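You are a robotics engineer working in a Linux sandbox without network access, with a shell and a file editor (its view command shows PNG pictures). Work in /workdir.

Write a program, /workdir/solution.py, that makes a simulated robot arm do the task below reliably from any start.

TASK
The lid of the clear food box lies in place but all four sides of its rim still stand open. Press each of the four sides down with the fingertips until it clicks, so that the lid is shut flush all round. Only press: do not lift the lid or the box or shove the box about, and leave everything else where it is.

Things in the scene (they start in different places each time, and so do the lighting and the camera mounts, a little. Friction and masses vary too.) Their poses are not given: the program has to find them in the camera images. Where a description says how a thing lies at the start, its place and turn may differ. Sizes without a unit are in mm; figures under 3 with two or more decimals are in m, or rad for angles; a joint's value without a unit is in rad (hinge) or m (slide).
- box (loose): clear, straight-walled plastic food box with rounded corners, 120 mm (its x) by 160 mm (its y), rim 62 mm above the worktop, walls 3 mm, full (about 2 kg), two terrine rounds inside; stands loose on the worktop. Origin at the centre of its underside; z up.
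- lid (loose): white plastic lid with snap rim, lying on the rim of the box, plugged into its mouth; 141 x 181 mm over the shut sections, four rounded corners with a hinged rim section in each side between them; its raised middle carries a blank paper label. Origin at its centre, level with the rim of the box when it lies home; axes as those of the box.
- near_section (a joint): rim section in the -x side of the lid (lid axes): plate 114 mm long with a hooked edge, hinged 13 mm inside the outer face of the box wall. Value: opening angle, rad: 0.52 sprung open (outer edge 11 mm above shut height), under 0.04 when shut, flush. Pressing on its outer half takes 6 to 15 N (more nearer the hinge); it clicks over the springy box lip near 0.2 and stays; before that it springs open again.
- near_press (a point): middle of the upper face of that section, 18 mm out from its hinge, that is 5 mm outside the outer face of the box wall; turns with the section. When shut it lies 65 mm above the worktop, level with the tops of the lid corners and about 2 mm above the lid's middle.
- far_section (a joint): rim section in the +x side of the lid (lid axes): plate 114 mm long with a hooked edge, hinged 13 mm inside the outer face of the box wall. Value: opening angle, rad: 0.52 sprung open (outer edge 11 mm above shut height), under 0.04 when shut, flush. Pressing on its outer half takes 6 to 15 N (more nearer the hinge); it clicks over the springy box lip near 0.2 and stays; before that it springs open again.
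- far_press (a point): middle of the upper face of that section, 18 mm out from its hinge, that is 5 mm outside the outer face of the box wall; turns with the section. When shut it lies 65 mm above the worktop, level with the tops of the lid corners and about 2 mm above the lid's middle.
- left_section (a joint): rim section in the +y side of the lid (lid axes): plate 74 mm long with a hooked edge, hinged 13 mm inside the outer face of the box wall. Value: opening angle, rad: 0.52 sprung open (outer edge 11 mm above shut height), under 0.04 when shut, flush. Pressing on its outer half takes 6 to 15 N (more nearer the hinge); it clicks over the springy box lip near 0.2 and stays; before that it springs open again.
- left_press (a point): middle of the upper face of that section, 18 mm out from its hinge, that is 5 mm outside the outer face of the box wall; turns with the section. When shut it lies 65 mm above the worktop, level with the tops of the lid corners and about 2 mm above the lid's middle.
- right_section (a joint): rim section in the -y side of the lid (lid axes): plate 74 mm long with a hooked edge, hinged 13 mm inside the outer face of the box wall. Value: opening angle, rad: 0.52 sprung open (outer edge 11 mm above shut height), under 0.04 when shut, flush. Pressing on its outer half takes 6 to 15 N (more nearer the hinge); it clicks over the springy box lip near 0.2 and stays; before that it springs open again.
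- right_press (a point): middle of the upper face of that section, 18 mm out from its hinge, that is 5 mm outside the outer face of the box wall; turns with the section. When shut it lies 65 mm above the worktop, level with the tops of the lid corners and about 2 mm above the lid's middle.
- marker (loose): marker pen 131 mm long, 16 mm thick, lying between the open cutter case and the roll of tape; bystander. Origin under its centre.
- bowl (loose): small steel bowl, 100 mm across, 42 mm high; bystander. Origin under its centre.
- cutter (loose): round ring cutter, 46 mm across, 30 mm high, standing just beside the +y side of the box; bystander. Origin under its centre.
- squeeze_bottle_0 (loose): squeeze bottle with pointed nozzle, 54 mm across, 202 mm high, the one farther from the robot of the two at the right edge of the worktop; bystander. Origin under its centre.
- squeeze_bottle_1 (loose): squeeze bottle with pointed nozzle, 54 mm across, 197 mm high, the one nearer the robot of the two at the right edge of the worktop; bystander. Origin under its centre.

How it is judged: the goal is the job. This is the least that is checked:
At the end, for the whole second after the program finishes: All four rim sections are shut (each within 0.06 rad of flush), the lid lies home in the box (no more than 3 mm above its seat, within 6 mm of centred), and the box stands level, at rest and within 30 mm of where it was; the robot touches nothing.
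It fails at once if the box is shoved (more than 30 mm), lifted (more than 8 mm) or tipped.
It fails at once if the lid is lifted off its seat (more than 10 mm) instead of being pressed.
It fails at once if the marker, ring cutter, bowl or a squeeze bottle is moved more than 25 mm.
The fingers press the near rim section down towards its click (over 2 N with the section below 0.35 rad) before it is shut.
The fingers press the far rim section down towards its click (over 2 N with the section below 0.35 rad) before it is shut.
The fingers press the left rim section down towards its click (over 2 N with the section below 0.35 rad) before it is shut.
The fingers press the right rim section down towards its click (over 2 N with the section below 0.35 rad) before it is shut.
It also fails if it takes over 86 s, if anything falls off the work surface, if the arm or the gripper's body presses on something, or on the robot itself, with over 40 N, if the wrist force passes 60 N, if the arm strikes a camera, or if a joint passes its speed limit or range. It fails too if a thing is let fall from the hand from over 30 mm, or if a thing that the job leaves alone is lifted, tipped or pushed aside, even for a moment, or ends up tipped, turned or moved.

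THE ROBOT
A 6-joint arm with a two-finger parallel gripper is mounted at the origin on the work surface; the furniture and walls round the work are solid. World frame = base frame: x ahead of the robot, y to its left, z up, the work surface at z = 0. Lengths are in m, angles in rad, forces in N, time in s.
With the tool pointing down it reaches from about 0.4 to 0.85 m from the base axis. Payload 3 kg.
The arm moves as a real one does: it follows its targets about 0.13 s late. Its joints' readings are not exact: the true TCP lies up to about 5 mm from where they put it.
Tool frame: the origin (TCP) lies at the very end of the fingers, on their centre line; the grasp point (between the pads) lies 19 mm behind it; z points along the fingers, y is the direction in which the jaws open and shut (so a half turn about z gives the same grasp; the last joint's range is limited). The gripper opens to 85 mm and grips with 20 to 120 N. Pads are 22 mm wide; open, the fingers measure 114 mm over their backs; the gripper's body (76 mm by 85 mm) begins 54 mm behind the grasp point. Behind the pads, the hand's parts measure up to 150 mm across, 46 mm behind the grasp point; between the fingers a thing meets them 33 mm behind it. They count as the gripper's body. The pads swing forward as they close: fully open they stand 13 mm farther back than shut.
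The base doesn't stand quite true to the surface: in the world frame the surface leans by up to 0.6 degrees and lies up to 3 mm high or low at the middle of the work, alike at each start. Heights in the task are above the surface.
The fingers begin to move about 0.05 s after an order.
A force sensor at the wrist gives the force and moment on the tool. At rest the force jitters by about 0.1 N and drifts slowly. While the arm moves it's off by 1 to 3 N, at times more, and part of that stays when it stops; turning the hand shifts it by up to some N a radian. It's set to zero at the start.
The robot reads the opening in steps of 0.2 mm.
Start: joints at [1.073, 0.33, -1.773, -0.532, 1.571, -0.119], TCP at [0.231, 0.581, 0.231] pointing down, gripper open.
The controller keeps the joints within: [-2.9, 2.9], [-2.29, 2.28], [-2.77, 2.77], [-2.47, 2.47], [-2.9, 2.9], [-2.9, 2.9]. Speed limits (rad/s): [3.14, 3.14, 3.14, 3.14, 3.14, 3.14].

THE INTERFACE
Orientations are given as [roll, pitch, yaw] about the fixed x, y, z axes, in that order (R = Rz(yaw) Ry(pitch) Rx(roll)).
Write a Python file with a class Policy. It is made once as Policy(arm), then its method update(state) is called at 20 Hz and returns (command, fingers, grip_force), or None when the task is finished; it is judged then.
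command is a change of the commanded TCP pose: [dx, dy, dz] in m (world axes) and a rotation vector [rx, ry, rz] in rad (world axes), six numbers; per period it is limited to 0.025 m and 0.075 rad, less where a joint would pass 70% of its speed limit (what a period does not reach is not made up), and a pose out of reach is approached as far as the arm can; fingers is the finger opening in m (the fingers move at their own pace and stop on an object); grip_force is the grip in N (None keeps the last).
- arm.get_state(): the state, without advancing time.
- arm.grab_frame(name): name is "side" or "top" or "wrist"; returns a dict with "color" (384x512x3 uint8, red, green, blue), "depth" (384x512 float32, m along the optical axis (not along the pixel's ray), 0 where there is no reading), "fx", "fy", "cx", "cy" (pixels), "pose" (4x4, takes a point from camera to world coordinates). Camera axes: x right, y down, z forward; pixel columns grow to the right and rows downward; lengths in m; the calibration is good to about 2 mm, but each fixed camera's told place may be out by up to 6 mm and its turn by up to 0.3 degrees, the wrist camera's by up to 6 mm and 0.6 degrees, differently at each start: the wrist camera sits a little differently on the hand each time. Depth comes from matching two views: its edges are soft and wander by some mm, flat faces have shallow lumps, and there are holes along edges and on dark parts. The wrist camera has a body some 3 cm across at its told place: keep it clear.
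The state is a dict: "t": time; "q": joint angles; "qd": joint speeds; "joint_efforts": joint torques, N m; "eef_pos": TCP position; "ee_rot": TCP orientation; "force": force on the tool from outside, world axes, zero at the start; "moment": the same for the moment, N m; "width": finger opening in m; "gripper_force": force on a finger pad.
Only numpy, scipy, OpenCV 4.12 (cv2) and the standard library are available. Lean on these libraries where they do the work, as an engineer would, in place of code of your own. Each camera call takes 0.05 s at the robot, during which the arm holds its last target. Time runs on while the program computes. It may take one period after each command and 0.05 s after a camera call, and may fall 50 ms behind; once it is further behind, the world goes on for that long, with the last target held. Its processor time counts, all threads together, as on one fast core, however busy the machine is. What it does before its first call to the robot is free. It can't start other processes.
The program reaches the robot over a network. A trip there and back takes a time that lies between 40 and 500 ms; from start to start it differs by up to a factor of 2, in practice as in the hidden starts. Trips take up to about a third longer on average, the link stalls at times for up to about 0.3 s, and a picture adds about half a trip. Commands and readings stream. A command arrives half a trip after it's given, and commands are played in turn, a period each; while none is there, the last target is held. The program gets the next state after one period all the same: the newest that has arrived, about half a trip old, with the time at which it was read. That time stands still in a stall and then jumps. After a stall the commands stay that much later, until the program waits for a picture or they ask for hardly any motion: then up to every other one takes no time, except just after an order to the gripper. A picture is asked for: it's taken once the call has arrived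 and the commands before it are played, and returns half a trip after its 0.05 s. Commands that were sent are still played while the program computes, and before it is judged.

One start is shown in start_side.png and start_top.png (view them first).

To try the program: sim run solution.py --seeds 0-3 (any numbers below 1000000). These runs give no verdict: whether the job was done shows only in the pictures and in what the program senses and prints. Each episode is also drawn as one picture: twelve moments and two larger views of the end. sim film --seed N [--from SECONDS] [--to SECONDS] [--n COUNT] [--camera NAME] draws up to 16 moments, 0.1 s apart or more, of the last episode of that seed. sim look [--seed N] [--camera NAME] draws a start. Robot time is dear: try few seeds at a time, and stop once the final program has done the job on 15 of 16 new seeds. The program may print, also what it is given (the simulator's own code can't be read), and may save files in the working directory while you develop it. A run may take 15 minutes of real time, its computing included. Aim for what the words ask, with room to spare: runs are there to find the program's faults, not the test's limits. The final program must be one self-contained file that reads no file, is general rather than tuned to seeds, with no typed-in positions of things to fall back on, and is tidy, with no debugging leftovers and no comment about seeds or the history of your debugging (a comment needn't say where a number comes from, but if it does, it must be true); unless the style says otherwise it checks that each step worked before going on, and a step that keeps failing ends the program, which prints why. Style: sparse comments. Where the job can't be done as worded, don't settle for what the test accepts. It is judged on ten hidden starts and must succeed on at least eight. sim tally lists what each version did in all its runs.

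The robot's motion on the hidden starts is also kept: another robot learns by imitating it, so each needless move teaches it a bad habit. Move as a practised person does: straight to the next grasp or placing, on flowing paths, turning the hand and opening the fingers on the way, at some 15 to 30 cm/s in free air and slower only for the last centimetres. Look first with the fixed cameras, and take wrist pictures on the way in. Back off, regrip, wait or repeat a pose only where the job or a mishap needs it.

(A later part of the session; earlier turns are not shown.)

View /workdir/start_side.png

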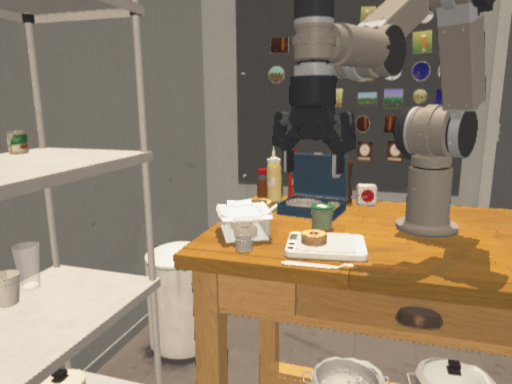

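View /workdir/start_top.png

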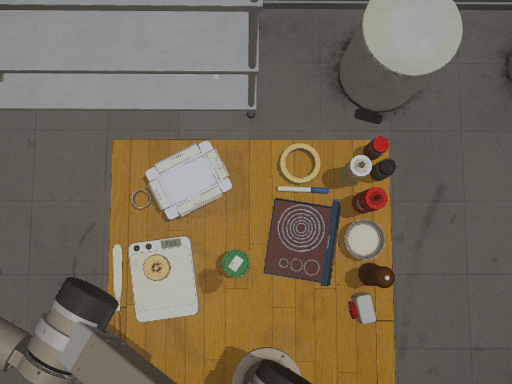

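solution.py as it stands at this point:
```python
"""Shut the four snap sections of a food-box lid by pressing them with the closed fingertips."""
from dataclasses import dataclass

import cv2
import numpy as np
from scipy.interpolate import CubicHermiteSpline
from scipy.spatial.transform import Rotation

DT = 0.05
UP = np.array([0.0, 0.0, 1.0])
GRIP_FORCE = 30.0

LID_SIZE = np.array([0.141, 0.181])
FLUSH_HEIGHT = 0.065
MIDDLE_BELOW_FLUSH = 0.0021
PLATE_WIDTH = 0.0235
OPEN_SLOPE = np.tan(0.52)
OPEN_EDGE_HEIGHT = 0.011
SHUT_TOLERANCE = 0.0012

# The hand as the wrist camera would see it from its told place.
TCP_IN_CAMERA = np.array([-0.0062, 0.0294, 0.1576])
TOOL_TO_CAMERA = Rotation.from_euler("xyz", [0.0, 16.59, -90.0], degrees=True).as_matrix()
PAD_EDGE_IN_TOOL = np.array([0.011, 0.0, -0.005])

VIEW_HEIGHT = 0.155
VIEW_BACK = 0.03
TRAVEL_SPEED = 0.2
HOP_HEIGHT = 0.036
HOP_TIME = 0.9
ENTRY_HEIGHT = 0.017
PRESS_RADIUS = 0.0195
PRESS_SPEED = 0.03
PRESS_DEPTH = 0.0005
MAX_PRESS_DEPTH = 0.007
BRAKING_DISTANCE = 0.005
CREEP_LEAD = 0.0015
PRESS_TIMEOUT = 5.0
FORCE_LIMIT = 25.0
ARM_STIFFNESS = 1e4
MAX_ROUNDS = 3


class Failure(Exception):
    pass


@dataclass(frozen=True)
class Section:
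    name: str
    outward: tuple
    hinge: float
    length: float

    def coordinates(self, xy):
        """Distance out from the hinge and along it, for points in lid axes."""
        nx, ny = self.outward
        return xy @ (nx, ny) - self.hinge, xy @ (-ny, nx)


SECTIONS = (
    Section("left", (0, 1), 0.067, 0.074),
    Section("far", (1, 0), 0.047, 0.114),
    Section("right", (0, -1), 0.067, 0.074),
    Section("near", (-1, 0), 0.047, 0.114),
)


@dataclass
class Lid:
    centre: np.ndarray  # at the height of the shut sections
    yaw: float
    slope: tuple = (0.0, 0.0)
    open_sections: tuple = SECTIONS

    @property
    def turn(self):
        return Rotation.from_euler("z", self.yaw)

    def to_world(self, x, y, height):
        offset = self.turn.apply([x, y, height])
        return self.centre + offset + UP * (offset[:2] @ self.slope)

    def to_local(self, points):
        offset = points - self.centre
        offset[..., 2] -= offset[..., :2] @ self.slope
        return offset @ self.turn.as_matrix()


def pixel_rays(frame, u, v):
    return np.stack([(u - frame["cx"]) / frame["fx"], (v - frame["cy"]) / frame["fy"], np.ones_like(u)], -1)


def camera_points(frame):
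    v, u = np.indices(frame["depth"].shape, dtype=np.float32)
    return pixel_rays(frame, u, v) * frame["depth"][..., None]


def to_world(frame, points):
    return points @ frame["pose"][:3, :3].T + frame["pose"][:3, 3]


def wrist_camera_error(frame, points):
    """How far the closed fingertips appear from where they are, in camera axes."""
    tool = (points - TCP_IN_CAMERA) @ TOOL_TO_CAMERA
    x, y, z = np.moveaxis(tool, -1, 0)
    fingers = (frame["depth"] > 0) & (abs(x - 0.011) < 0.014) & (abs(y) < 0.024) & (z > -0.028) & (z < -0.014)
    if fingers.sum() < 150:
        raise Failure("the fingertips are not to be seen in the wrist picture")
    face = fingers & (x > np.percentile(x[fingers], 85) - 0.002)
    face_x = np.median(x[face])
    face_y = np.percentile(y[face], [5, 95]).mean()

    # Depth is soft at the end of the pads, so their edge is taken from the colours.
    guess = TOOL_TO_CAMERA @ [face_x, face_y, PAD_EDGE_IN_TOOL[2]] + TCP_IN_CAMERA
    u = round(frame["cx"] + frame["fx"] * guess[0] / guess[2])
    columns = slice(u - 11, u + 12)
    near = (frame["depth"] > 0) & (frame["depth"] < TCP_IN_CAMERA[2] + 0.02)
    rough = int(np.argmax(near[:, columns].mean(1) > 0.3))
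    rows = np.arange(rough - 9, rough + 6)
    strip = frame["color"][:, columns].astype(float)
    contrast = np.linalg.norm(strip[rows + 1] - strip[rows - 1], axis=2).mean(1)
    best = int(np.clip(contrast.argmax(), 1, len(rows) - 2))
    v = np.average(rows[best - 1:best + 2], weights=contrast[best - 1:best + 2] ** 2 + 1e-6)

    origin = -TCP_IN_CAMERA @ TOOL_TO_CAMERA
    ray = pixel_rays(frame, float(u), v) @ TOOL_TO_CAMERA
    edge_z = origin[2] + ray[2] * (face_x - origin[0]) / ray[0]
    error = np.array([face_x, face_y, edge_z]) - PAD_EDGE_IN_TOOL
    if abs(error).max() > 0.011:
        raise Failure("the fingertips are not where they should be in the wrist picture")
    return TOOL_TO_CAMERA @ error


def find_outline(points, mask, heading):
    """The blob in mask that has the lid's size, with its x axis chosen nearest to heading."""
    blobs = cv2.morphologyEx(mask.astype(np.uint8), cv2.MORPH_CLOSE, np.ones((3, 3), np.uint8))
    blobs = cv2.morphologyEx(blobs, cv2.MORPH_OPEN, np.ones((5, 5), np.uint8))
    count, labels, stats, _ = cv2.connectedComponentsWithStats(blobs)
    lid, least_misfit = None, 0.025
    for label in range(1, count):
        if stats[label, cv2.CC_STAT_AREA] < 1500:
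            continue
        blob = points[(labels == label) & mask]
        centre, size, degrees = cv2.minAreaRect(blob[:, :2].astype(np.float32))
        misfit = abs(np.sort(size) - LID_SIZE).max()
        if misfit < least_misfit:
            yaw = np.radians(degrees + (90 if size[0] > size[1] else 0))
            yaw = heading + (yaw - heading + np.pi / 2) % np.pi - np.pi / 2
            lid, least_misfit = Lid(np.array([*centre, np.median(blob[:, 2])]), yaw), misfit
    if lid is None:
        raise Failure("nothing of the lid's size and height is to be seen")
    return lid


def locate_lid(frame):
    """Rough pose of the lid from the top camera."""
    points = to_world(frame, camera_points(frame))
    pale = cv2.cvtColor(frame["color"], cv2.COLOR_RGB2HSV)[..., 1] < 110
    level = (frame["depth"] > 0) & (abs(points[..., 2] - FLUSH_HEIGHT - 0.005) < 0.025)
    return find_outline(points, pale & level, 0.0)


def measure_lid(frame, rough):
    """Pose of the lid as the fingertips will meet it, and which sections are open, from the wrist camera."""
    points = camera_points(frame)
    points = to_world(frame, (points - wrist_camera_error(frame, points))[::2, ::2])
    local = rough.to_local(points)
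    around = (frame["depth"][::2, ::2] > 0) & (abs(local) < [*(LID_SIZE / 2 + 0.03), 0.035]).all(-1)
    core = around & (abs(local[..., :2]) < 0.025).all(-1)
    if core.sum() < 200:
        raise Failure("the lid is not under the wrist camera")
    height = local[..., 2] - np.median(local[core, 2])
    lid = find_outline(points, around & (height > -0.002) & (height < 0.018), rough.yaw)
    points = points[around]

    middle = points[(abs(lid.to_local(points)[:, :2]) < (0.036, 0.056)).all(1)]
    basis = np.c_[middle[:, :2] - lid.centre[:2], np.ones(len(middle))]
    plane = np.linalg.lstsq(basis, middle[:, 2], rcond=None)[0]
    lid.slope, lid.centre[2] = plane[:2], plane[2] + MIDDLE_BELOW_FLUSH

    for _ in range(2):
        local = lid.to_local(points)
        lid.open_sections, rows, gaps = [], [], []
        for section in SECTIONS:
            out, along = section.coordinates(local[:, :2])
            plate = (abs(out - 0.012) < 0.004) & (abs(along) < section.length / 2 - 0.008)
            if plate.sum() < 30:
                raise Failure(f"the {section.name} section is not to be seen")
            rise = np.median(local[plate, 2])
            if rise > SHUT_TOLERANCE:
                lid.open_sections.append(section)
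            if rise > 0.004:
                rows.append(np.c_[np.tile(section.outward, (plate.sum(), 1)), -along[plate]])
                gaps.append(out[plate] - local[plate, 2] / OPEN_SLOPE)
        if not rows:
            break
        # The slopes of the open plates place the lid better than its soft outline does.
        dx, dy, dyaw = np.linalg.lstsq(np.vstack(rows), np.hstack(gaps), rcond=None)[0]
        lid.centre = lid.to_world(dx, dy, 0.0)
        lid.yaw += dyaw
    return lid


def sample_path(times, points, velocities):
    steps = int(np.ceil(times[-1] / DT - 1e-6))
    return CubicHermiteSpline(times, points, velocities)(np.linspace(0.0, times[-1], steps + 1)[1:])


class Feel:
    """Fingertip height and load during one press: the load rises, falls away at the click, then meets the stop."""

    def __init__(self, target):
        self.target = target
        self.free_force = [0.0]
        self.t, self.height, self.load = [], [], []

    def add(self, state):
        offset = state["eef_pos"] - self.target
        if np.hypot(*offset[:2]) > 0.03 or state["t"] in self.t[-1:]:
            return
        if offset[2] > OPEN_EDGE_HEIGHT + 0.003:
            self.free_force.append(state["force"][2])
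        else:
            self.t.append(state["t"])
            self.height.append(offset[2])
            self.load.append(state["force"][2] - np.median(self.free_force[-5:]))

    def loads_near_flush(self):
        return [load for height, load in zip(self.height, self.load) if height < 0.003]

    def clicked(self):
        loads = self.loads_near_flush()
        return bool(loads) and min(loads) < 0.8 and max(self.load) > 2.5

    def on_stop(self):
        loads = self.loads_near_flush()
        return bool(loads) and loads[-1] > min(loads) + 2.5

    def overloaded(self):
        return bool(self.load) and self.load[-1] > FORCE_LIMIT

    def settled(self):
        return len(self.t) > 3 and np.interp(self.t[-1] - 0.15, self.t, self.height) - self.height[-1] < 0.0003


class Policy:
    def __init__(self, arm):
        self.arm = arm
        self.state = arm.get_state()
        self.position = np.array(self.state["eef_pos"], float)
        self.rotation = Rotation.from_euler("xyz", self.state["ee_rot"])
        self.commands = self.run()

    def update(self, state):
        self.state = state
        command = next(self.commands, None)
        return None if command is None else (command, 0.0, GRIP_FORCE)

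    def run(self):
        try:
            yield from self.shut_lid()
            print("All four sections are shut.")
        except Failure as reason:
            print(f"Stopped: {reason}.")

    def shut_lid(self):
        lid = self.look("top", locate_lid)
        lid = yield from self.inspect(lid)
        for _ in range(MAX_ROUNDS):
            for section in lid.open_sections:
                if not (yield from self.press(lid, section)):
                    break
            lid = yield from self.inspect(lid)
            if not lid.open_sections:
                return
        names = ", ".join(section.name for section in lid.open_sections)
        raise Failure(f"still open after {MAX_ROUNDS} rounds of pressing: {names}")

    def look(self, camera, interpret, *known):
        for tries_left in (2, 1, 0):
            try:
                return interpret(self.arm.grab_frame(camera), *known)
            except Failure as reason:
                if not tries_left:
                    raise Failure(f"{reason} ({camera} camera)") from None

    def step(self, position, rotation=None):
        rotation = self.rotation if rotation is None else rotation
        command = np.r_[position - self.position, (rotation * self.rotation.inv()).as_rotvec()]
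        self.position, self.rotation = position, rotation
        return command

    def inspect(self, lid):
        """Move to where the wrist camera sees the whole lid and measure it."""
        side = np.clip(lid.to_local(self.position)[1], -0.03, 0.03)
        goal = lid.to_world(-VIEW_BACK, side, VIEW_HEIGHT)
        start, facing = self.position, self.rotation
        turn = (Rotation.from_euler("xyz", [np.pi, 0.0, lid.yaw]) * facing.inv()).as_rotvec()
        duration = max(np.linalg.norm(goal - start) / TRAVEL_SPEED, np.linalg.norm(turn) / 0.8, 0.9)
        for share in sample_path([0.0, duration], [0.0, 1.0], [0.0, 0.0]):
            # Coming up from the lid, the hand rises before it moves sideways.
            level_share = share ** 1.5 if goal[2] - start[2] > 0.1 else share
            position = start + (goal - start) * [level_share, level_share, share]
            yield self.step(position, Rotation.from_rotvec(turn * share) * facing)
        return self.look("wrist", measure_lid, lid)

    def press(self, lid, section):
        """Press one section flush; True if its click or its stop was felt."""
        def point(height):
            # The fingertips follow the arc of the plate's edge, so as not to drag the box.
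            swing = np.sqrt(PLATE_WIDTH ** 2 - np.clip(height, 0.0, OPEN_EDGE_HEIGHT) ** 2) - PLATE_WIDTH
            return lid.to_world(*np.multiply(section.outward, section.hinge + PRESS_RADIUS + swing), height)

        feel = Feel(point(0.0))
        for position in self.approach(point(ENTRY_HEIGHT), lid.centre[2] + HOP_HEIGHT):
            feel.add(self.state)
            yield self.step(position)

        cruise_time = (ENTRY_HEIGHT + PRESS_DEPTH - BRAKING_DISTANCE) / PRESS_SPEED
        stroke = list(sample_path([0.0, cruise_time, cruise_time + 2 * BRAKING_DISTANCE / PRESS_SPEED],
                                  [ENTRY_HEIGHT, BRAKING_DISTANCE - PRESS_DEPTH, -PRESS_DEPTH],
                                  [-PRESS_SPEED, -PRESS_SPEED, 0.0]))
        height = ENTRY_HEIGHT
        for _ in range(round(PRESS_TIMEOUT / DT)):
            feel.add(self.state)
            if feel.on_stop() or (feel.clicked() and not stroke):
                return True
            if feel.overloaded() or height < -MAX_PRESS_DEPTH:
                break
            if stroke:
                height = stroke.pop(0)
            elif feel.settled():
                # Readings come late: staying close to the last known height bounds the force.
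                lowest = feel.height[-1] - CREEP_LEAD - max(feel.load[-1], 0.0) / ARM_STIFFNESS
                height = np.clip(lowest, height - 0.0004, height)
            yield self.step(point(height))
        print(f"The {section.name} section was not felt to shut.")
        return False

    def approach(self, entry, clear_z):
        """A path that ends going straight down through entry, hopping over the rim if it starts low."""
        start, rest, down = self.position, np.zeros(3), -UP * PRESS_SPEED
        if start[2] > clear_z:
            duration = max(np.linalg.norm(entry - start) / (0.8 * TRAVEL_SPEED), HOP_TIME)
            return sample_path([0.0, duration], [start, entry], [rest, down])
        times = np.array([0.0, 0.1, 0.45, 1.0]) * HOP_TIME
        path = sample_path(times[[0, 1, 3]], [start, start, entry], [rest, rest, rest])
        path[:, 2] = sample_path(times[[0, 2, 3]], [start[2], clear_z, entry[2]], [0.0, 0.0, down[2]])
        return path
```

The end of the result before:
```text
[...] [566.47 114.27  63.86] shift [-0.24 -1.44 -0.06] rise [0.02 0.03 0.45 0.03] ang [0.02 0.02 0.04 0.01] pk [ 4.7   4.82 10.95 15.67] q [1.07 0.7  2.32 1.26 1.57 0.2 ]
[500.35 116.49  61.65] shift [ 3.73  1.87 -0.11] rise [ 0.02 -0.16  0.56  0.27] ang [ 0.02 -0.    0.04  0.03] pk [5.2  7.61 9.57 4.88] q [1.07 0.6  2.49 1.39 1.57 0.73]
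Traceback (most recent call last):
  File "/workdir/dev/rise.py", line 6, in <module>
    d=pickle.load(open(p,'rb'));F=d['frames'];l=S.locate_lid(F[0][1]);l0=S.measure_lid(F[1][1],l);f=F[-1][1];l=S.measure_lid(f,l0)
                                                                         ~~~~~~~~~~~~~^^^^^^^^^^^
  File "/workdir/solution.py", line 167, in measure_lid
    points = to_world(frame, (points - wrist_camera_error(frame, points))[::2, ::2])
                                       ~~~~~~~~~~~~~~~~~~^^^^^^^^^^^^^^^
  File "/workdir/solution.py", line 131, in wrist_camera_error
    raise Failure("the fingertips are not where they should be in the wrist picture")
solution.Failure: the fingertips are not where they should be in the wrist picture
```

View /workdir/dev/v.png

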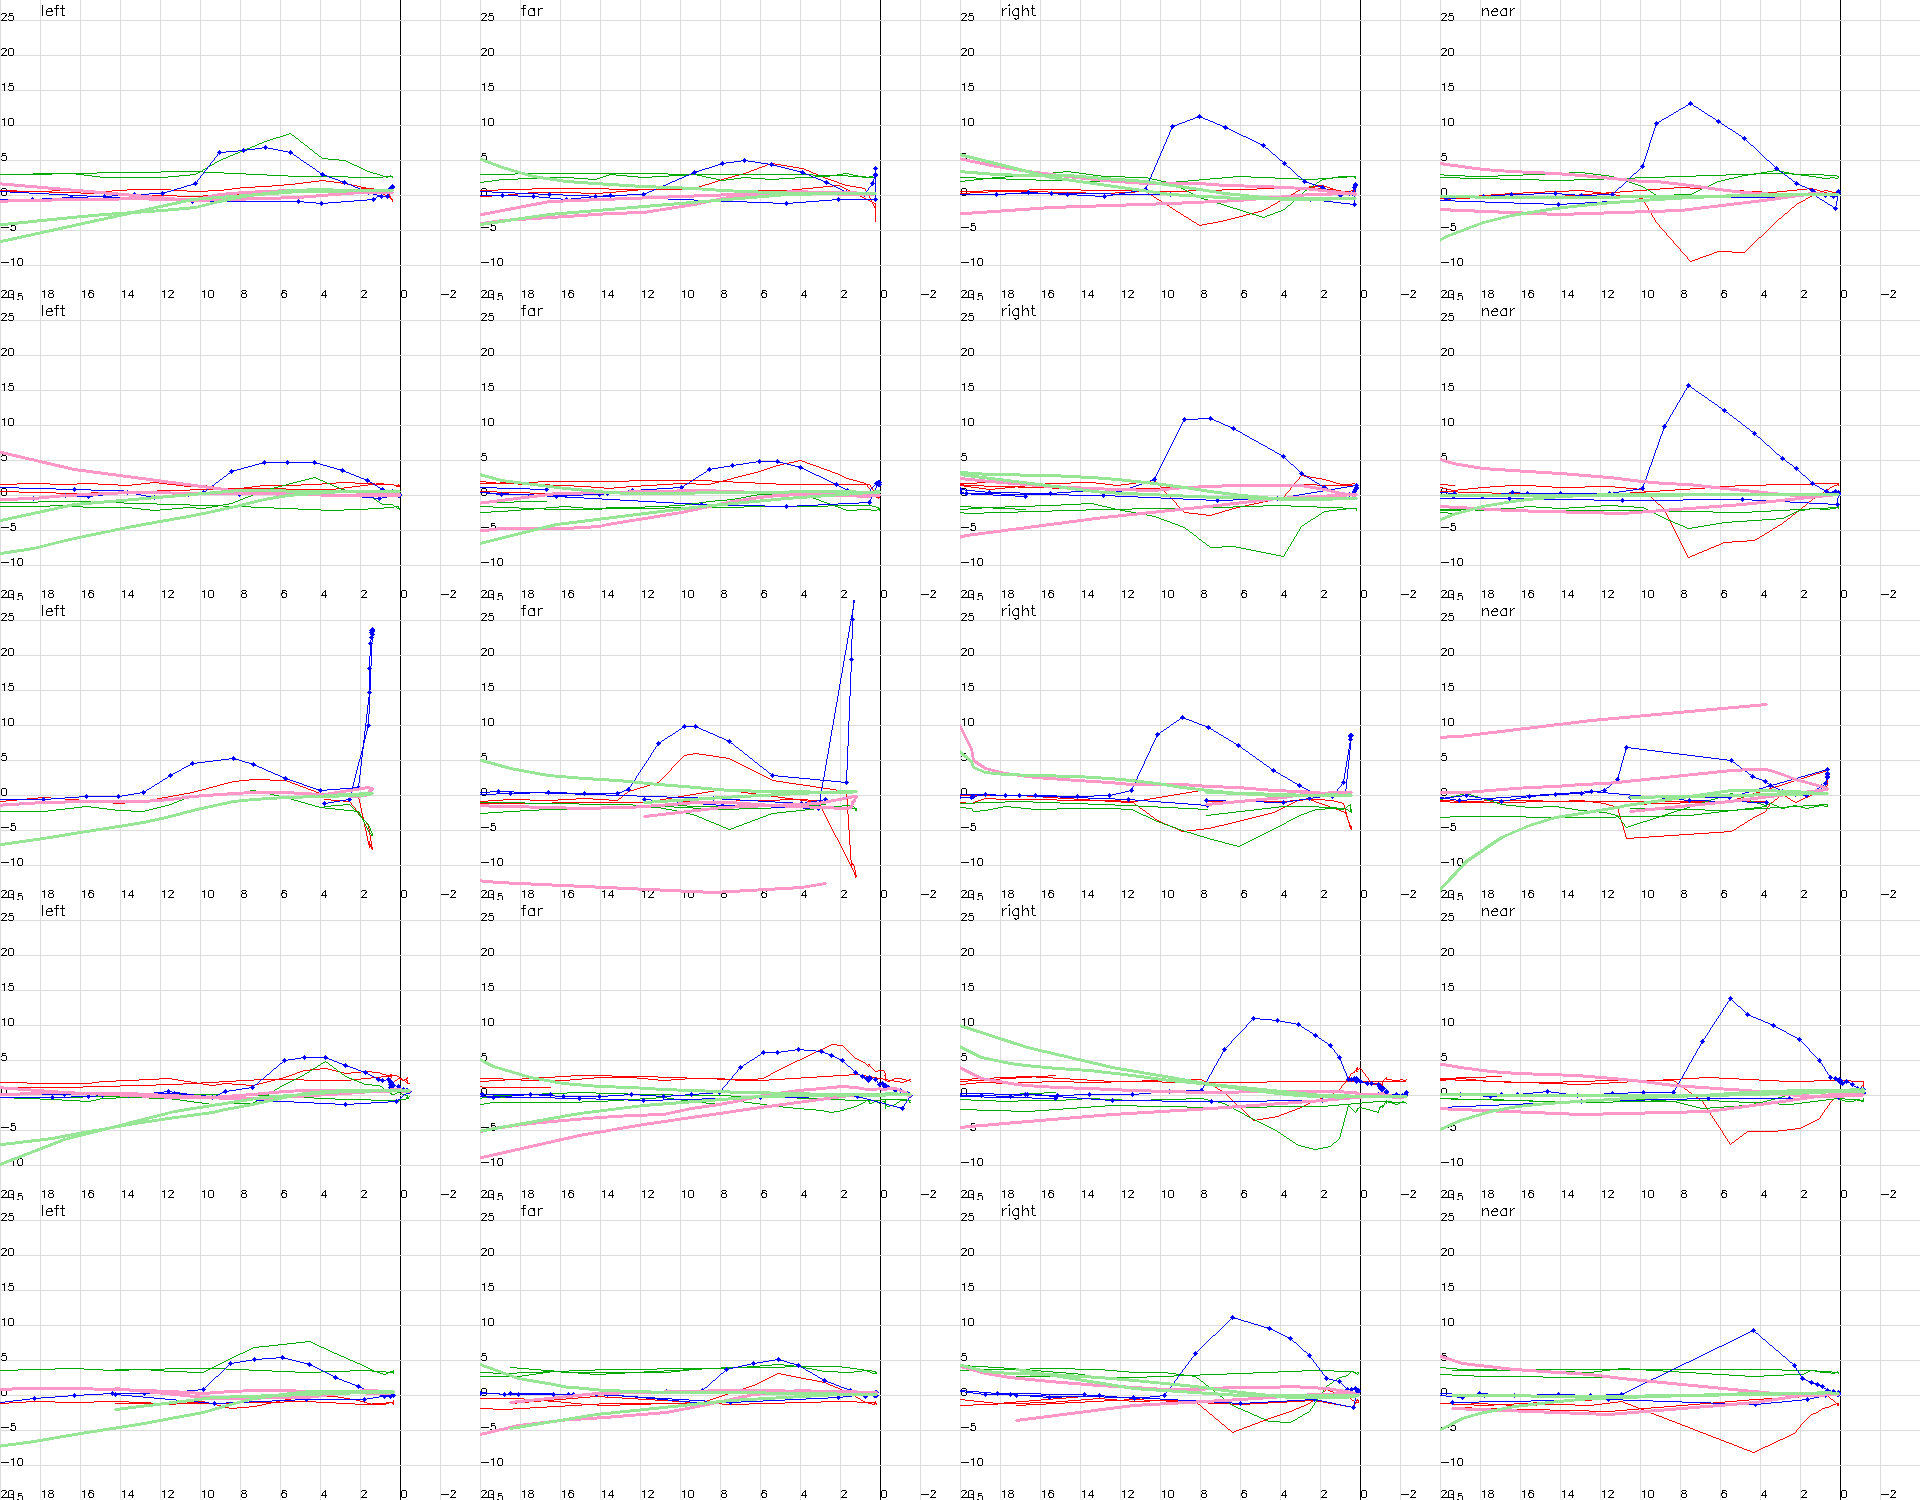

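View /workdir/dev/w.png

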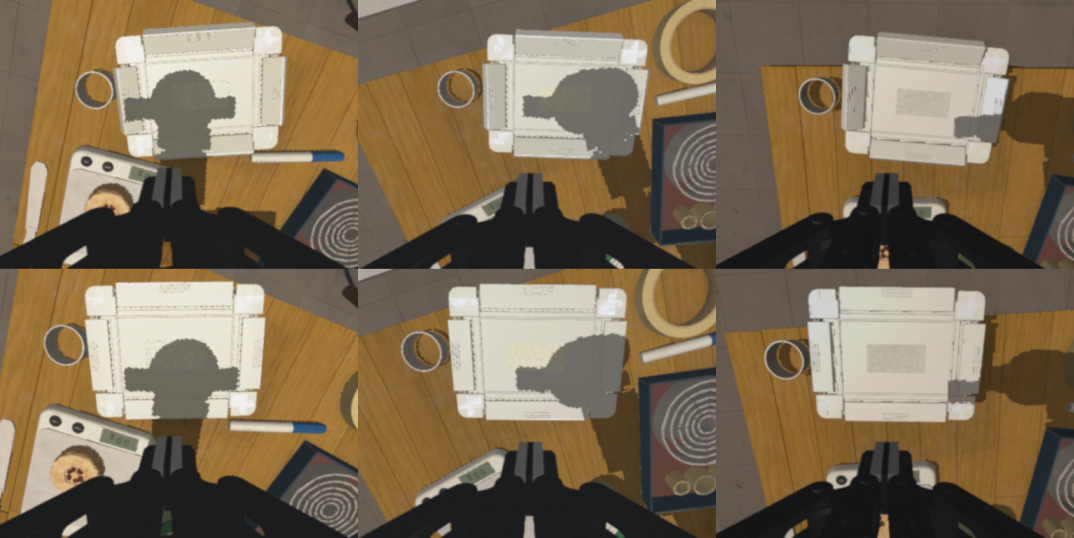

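```bash
cd /workdir; cat > dev/tips.py <<'E'
import sys; sys.path.insert(0,'.')
import solution as S,pickle,glob,numpy as np,cv2
np.set_printoptions(precision=2,suppress=True,linewidth=200)
ims=[]
for p in sorted(glob.glob('dev/r_*'))[-int(sys.argv[1]):]:
    d=pickle.load(open(p,'rb'))
    for n,f in d['frames'][1:]:
        try: e=S.wrist_camera_error(f,S.camera_points(f))@S.TOOL_TO_CAMERA*1e3
        except S.Failure as x: e=str(x)
        print(p,e)
        c=f['color'][210:330,195:290,::-1];dd=f['depth'][210:330,195:290]
        im=cv2.applyColorMap((np.clip((dd-.10)/.08,0,1)*255).astype(np.uint8),cv2.COLORMAP_TURBO);im[dd==0]=0
        ims.append(cv2.resize(np.vstack([c,im]),None,fx=2.3,fy=2.3,interpolation=cv2.INTER_NEAREST))
while len(ims)%9: ims.append(ims[0]*0)
cv2.imwrite('dev/v.png',np.vstack([np.hstack(ims[i:i+9]) for i in range(0,len(ims),9)]))
E
python3 dev/tips.py 8
```

View /workdir/dev/v.png

```text
dev/r_1799221312461.pkl [ 0.44  0.47 -1.21]
dev/r_1799221312461.pkl [ 0.39  0.45 -0.92]
dev/r_1799221315452.pkl [-3.04  2.   -0.78]
dev/r_1799221315452.pkl [-2.98  1.82 -0.93]
dev/r_1799221318678.pkl [-4.06  1.08  1.36]
dev/r_1799221318678.pkl [-3.89  1.15  1.01]
dev/r_1799221498090.pkl [1.23 0.28 5.37]
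dev/r_1799221498090.pkl [1.29 0.3  5.24]
dev/r_1799221499269.pkl [ 0.08  1.94 -3.26]
dev/r_1799221499269.pkl [ 0.09  2.23 -3.27]
dev/r_1799221502128.pkl [ 0.01 -1.62 -0.77]
dev/r_1799221502128.pkl [-0.04 -1.67 -0.66]
dev/r_1799221516711.pkl the fingertips are not where they should be in the wrist picture
dev/r_1799221516711.pkl [4.15 1.47 7.48]
dev/r_1799221516711.pkl [4.15 1.47 4.2 ]
dev/r_1799221559890.pkl [-0.65 -1.92 -1.49]
dev/r_1799221559890.pkl [-0.71 -2.01 -1.33]
```

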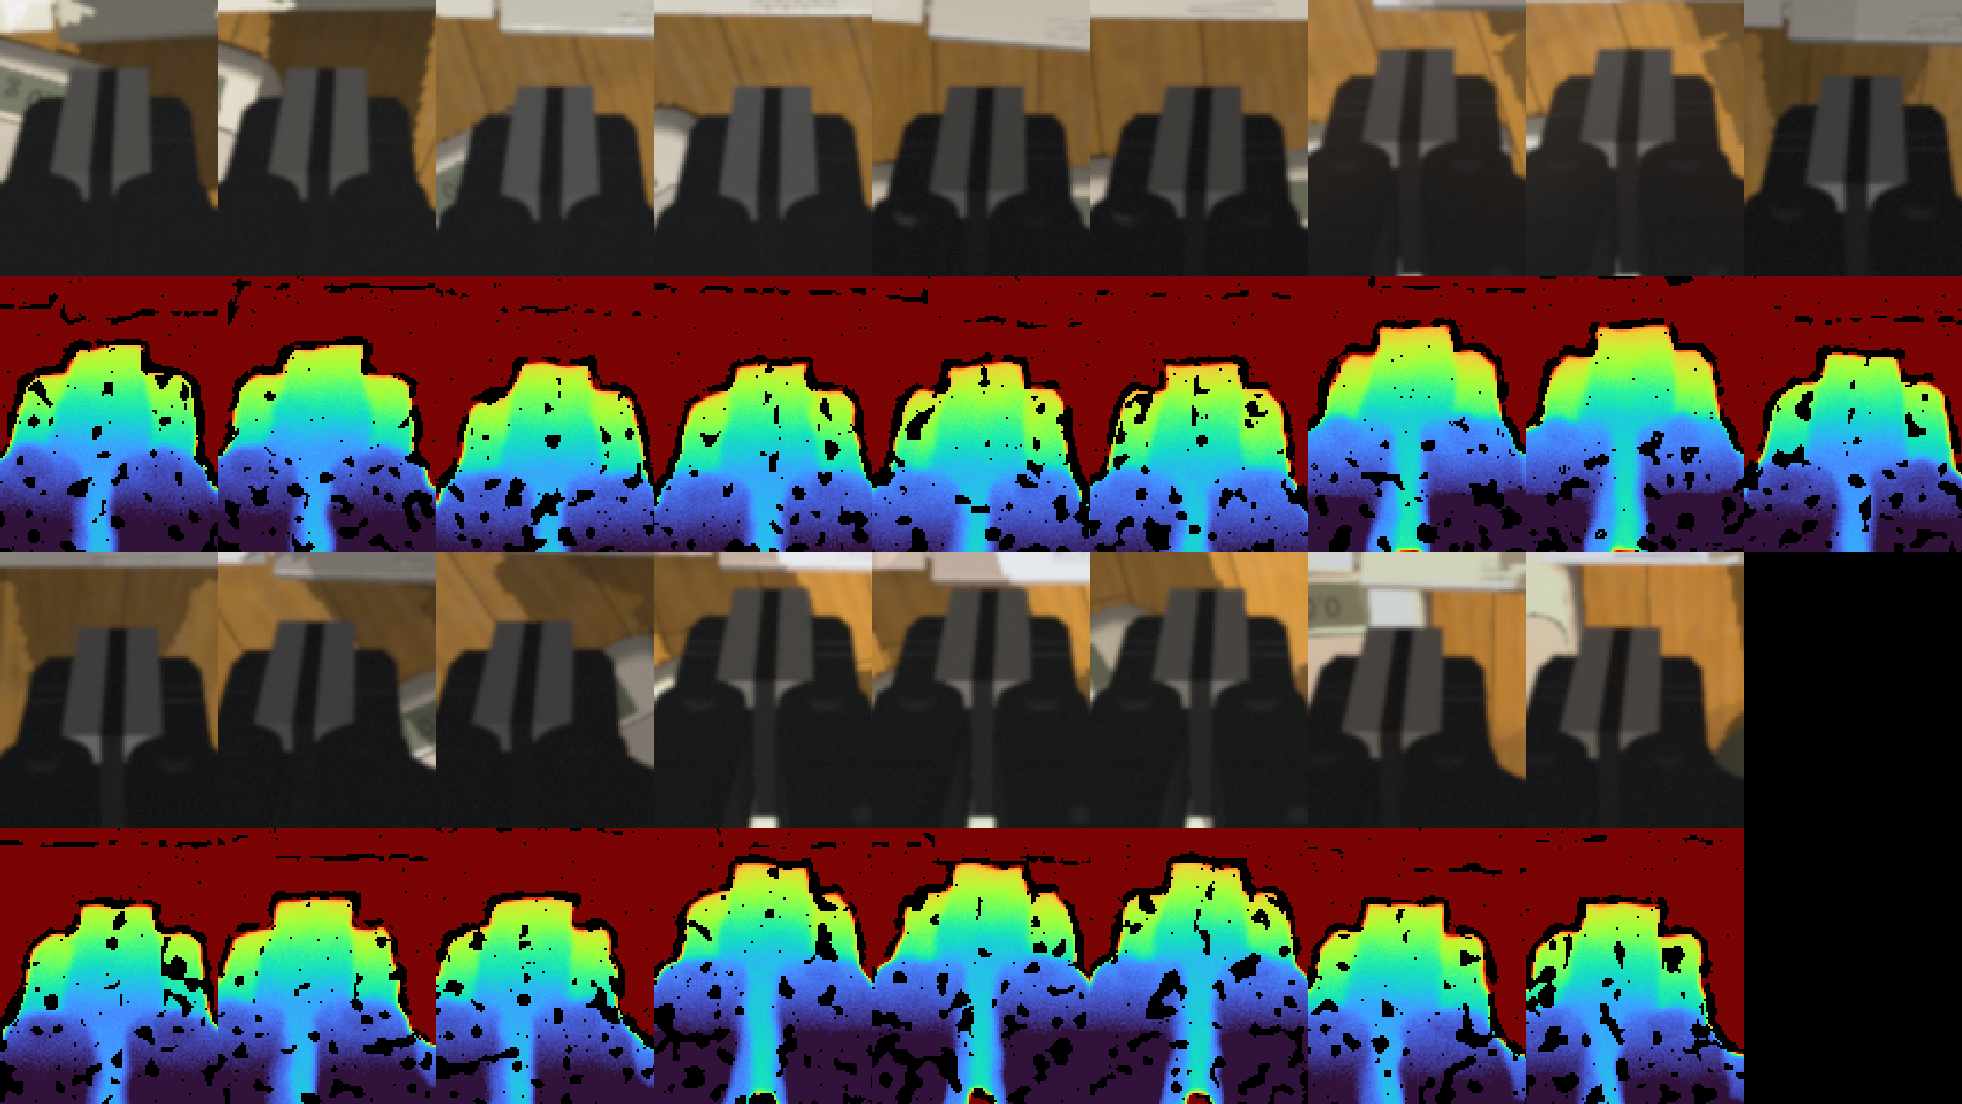

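```bash
cd /workdir; cat > dev/feat.py <<'E'
import sys,glob,pickle,numpy as np
np.set_printoptions(precision=1,suppress=True,linewidth=200)
for p in sorted(glob.glob('dev/r_*'))[-int(sys.argv[1]):]:
    d=pickle.load(open(p,'rb'));o=''
    for name,i,j,fl,dz in d['press']:
        L=[s for _,_,s in d['log'][i:j+16] if np.hypot(*(s['eef_pos']-fl)[:2])<.02]
        h=np.array([(s['eef_pos'][2]-fl[2]+dz)*1e3 for s in L]);f=np.array([s['force'][2] for s in L])
        k=h.argmin();f=f-np.median(f[:k][(h[:k]>14)][-5:]);fm=f[max(k-8,0):k+8][h[max(k-8,0):k+8]<h[k]+.6].max();h=h[:k+1];f=f[:k+1]
        a=np.argmax((f>2)&(h<15));rise=np.interp(2,f[a-1:a+1],h[a-1:a+1])
        pk=a+np.argmax(f[a:a+5]);b=pk+np.argmax(f[pk:]<1.5);rel=np.interp(1.5,f[b-1:b+1][::-1],h[b-1:b+1][::-1])
        c=b+np.argmax(f[b:]>3);stop=h[c] if f[c]>3 and c>b else np.nan
        o+='%5s rise %4.1f(%.1f) rel %4.1f stop %4.1f r-s %4.1f l-s %3.1f F%2.0f|'%(name,rise,h[a-1]-h[a],rel,stop,rise-stop,rel-stop,fm)
    print(o)
E
python3 dev/feat.py 8
```

```text
 left rise 10.2(1.5) rel  2.2 stop -0.2 r-s 10.4 l-s 2.4 F 6|  far rise 10.6(0.7) rel  2.9 stop  0.5 r-s 10.1 l-s 2.4 F23|right rise 10.6(1.6) rel  2.8 stop  0.3 r-s 10.3 l-s 2.5 F 8| near rise 10.6(1.4) rel  1.9 stop -0.5 r-s 11.1 l-s 2.4 F17|
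 left rise  9.4(1.1) rel  2.0 stop -0.0 r-s  9.4 l-s 2.1 F 7|  far rise 10.1(2.2) rel  2.9 stop  0.6 r-s  9.5 l-s 2.3 F19|right rise 12.1(1.8) rel  2.9 stop  0.7 r-s 11.4 l-s 2.2 F11| near rise 10.8(1.4) rel  2.1 stop -0.0 r-s 10.8 l-s 2.1 F23|
 left rise  9.7(4.0) rel  1.9 stop -0.5 r-s 10.2 l-s 2.4 F12|  far rise  7.8(1.2) rel  1.6 stop -0.9 r-s  8.7 l-s 2.5 F12|right rise  8.9(1.3) rel  1.2 stop -1.8 r-s 10.7 l-s 3.0 F11| near rise  9.2(1.2) rel  1.1 stop -1.5 r-s 10.7 l-s 2.6 F10|
 left rise 10.3(1.7) rel  2.3 stop  nan r-s  nan l-s nan F 2|  far rise 10.5(2.5) rel  2.3 stop  0.2 r-s 10.3 l-s 2.1 F 4|right rise 10.5(1.3) rel  2.5 stop  nan r-s  nan l-s nan F 1| near rise 10.6(1.5) rel  2.1 stop  nan r-s  nan l-s nan F 0|
 left rise  9.1(1.4) rel  1.2 stop  nan r-s  nan l-s nan F 1|  far rise  9.4(1.4) rel  2.2 stop  nan r-s  nan l-s nan F 2|right rise 10.2(1.5) rel  2.3 stop  nan r-s  nan l-s nan F 1| near rise  9.7(1.1) rel  1.3 stop  nan r-s  nan l-s nan F 0|
 left rise 12.1(1.3) rel  4.4 stop  1.5 r-s 10.6 l-s 2.8 F24|  far rise 12.2(1.5) rel  9.2 stop  nan r-s  nan l-s nan F36|right rise 11.2(1.3) rel  3.1 stop  0.5 r-s 10.8 l-s 2.6 F 9| near rise 11.3(0.7) rel  3.5 stop  0.6 r-s 10.7 l-s 2.8 F 4|
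 left rise  7.1(1.6) rel  0.4 stop  nan r-s  nan l-s nan F 1|  far rise  7.6(1.1) rel -0.2 stop  nan r-s  nan l-s nan F 1|right rise  7.7(1.2) rel -0.9 stop  nan r-s  nan l-s nan F 0| near rise  8.0(1.4) rel -0.5 stop  nan r-s  nan l-s nan F 1|
 left rise  9.4(1.3) rel  2.3 stop  nan r-s  nan l-s nan F 0|  far rise  8.3(1.2) rel  2.3 stop  nan r-s  nan l-s nan F 0|right rise  9.2(1.5) rel  0.9 stop  nan r-s  nan l-s nan F 1| near rise  9.4(6.6) rel  1.3 stop  nan r-s  nan l-s nan F 1|
```

```bash
cd /workdir; python3 - <<'E'
s=open('solution.py').read()
a=s.index('    rows = np.arange(rough - 9');b=s.index('    origin = -TCP')
s=s[:a]+'''    rows = np.arange(rough + 7, rough - 9, -1)
    strip = frame["color"][:, columns].astype(float)
    contrast = np.linalg.norm(strip[rows + 1] - strip[rows - 1], axis=2).mean(1)
    edges, _ = find_peaks(contrast, height=20.0, prominence=6.0)
    if not len(edges):
        raise Failure("the end of the fingertips does not stand out in the picture")
    first = slice(edges[0] - 1, edges[0] + 2)
    v = np.average(rows[first], weights=contrast[first] ** 2)

'''+s[b:]
s=s.replace('from scipy.spatial','from scipy.signal import find_peaks\nfrom scipy.spatial')
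s=s.replace('raise Failure("the fingertips are not to be seen in the wrist picture")','raise Failure("the fingertips are not to be seen")').replace('should be in the wrist picture','should be').replace('stand out in the picture','stand out')
s=s.replace('''    def clicked(self):
        loads = self.loads_near_flush()
        return bool(loads) and min(loads) < 0.8 and max(self.load) > 2.5
''','''    def clicked(self):
        loads = self.loads_near_flush()
        return bool(loads) and loads[-1] < RELEASE_LOAD - 0.5 and max(self.load) > RELEASE_LOAD + 1.0

    def flush_height(self):
        """Height of the shut section, once its click or its stop has been felt."""
        if self.on_stop():
            return self.height[-1]
        last = np.flatnonzero(np.array(self.load) > RELEASE_LOAD)[-1]
        release = np.interp(RELEASE_LOAD, [self.load[last + 1], self.load[last]],
                            [self.height[last + 1], self.height[last]])
        return max(release - RELEASE_HEIGHT, self.height[-1] - RELEASE_HEIGHT)
''')
a=s.index('        cruise_time = (ENTRY');b=s.index('    def approach')
s=s[:a]+'''        bottom = -PRESS_DEPTH if lid.felt else FIRST_PRESS_MARGIN
        cruise_time = (ENTRY_HEIGHT - bottom - BRAKING_DISTANCE) / PRESS_SPEED
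        stroke = list(sample_path([0.0, cruise_time, cruise_time + 2 * BRAKING_DISTANCE / PRESS_SPEED],
                                  [ENTRY_HEIGHT, bottom + BRAKING_DISTANCE, bottom],
                                  [-PRESS_SPEED, -PRESS_SPEED, 0.0]))
        height = ENTRY_HEIGHT
        for _ in range(round(PRESS_TIMEOUT / DT)):
            feel.add(self.state)
            if feel.on_stop() or (feel.clicked() and not stroke):
                flush = feel.flush_height()
                while height > flush:
                    height -= CREEP_STEP
                    yield self.step(point(height))
                lid.centre[2] += flush
                lid.felt = True
                return True
            if feel.overloaded() or height < -MAX_PRESS_DEPTH:
                break
            if stroke:
                height = stroke.pop(0)
            elif feel.settled():
                # Readings come late: staying close to the last known height bounds the force.
                lowest = feel.height[-1] - CREEP_LEAD - max(feel.load[-1], 0.0) / ARM_STIFFNESS
                height = np.clip(lowest, height - CREEP_STEP, height)
            yield self.step(point(height))
        print(f"The {section.name} section was not felt to shut.")
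        return False

'''+s[b:]
s=s.replace('max(release - RELEASE_HEIGHT, self.height[-1] - RELEASE_HEIGHT)','release - RELEASE_HEIGHT')
s=s.replace('PRESS_DEPTH = 0.0005\nMAX','FIRST_PRESS_MARGIN = 0.0005\nPRESS_DEPTH = 0.0003\nMAX').replace('CREEP_LEAD = 0.0015\n','CREEP_STEP = 0.0004\nCREEP_LEAD = 0.0017\n')
s=s.replace('FORCE_LIMIT =','RELEASE_LOAD = 1.5\nRELEASE_HEIGHT = 0.0024  # above flush, where the load falls through RELEASE_LOAD\nFORCE_LIMIT =')
s=s.replace("    open_sections: tuple = SECTIONS\n","    open_sections: tuple = SECTIONS\n    felt: bool = False  # the height has been corrected by touch\n")
open('solution.py','w').write(s)
E
python3 dev/tips.py 8; python3 dev/rise.py 5
cat > dev/slope.py <<'E'
import sys,glob,pickle,numpy as np
sys.path.insert(0,'.');import solution as S
np.set_printoptions(precision=1,suppress=True,linewidth=200)
A=[];B=[]
for p in sorted(glob.glob('dev/r_*'))[-int(sys.argv[1]):]:
    d=pickle.load(open(p,'rb'));F=d['frames'];l=S.measure_lid(F[1][1],S.locate_lid(F[0][1]));a_=[];b_=[]
    for name,i,j,fl,dz in d['press']:
        L=[s for _,_,s in d['log'][i:j+16] if np.hypot(*(s['eef_pos']-fl)[:2])<.02]
        h=np.array([(s['eef_pos'][2]-l.centre[2])*1e3 for s in L]);f=np.array([s['force'][2] for s in L])
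        k=h.argmin();f=f-np.median(f[:k][(h[:k]>14)][-5:]);h=h[:k+1];f=f[:k+1]
        a=np.argmax((f>2)&(h<15));pk=a+np.argmax(f[a:a+5]);b=pk+np.argmax(f[pk:]<1.5)
        rel=np.interp(1.5,f[b-1:b+1][::-1],h[b-1:b+1][::-1])-2.4 if f[b]<1.5 and h[b-1]-h[b]<3 else np.nan
        a_.append(rel);b_.append(rel-(fl-l.centre)[:2]@l.slope*1e3)
    print(np.array(a_),np.array(b_));A.append(a_);B.append(b_)
for X in(A,B):print(np.nanstd(np.diff(X))*10,np.nanmean(np.diff(X),0),np.nanstd(np.array(X)[:,0])*10)
E
python3 dev/slope.py 8
```

```text
dev/r_1799221312461.pkl [ 0.44  0.47 -1.21]
dev/r_1799221312461.pkl [ 0.39  0.45 -0.92]
dev/r_1799221315452.pkl [-3.04  2.   -0.78]
dev/r_1799221315452.pkl [-2.98  1.82 -0.93]
dev/r_1799221318678.pkl [-4.06  1.08  1.36]
dev/r_1799221318678.pkl [-3.89  1.15  1.01]
dev/r_1799221498090.pkl [1.23 0.28 5.37]
dev/r_1799221498090.pkl [1.29 0.3  5.24]
dev/r_1799221499269.pkl [ 0.08  1.94 -3.26]
dev/r_1799221499269.pkl [ 0.09  2.23 -3.27]
dev/r_1799221502128.pkl [ 0.01 -1.62 -0.77]
dev/r_1799221502128.pkl [-0.04 -1.67 -0.66]
dev/r_1799221516711.pkl [4.11 1.49 4.33]
dev/r_1799221516711.pkl [4.15 1.47 7.48]
dev/r_1799221516711.pkl [4.15 1.47 4.2 ]
dev/r_1799221559890.pkl [-0.65 -1.92 -1.49]
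dev/r_1799221559890.pkl [-0.71 -2.01 -1.33]
[495.81 109.68  62.85] shift [-1.91 -0.54 -0.23] rise [0.15 0.01 0.43 0.24] ang [0.03 0.01 0.04 0.04] pk [ 6.74  4.91 11.27 13.1 ] q [1.07 0.59 2.51 1.4  1.57 0.53]
[566.47 114.27  63.86] shift [-0.24 -1.44 -0.06] rise [0.02 0.03 0.45 0.03] ang [0.02 0.02 0.04 0.01] pk [ 4.7   4.82 10.95 15.67] q [1.07 0.7  2.32 1.26 1.57 0.2 ]
[500.35 116.49  61.65] shift [ 3.73  1.87 -0.11] rise [ 0.02 -0.16  0.56  0.27] ang [ 0.02 -0.    0.04  0.03] pk [5.2  7.61 9.57 4.88] q [1.07 0.6  2.49 1.39 1.57 0.73]
[473.05 132.15  62.44] shift [ 0.14  0.11 -0.36] rise [0.05 0.02 0.32 1.34] ang [0.01 0.   0.03 0.09] pk [ 5.41  6.44 10.93 13.83] q [1.07 0.56 2.56 1.44 1.57 0.54]
[486.98 147.24  63.94] shift [ 0.27 -0.45 -0.23] rise [ 0.04 -0.07  0.38  1.15] ang [0.01 0.01 0.03 0.09] pk [ 5.4   5.12 11.11  9.22] q [1.07 0.59 2.53 1.41 1.57 0.33]
[-0.   0.5  0.2 -0.5] [-0.2  0.5  0.4 -0.5]
[ 0.4  0.6 -0.3 -0.4] [-0.4  0.5  0.5 -0.3]
[-0.8 -0.5 -0.9 -1.5] [-0.5 -0.8 -1.2 -1.3]
[ 0.2  0.  -0.3 -0.4] [-0.1 -0.1  0.1 -0.3]
[-0.8 -0.1 -0.6 -1.1] [-1.2 -0.2 -0.1 -1.1]
[2.  nan 0.7 1.3] [2.  nan 0.7 1.1]
[ 1.1  0.8 -0.1 -0.1] [ 1.1  0.6 -0.1  0.1]
[-0.7 -0.  -1.  -1.2] [-0.2 -0.1 -1.5 -1.1]
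4.897002914170075 [ 0.3 -0.6 -0.2] 9.202393762306858
5.977406868794982 [ 0.3 -0.4 -0.3] 9.454608938787798
```

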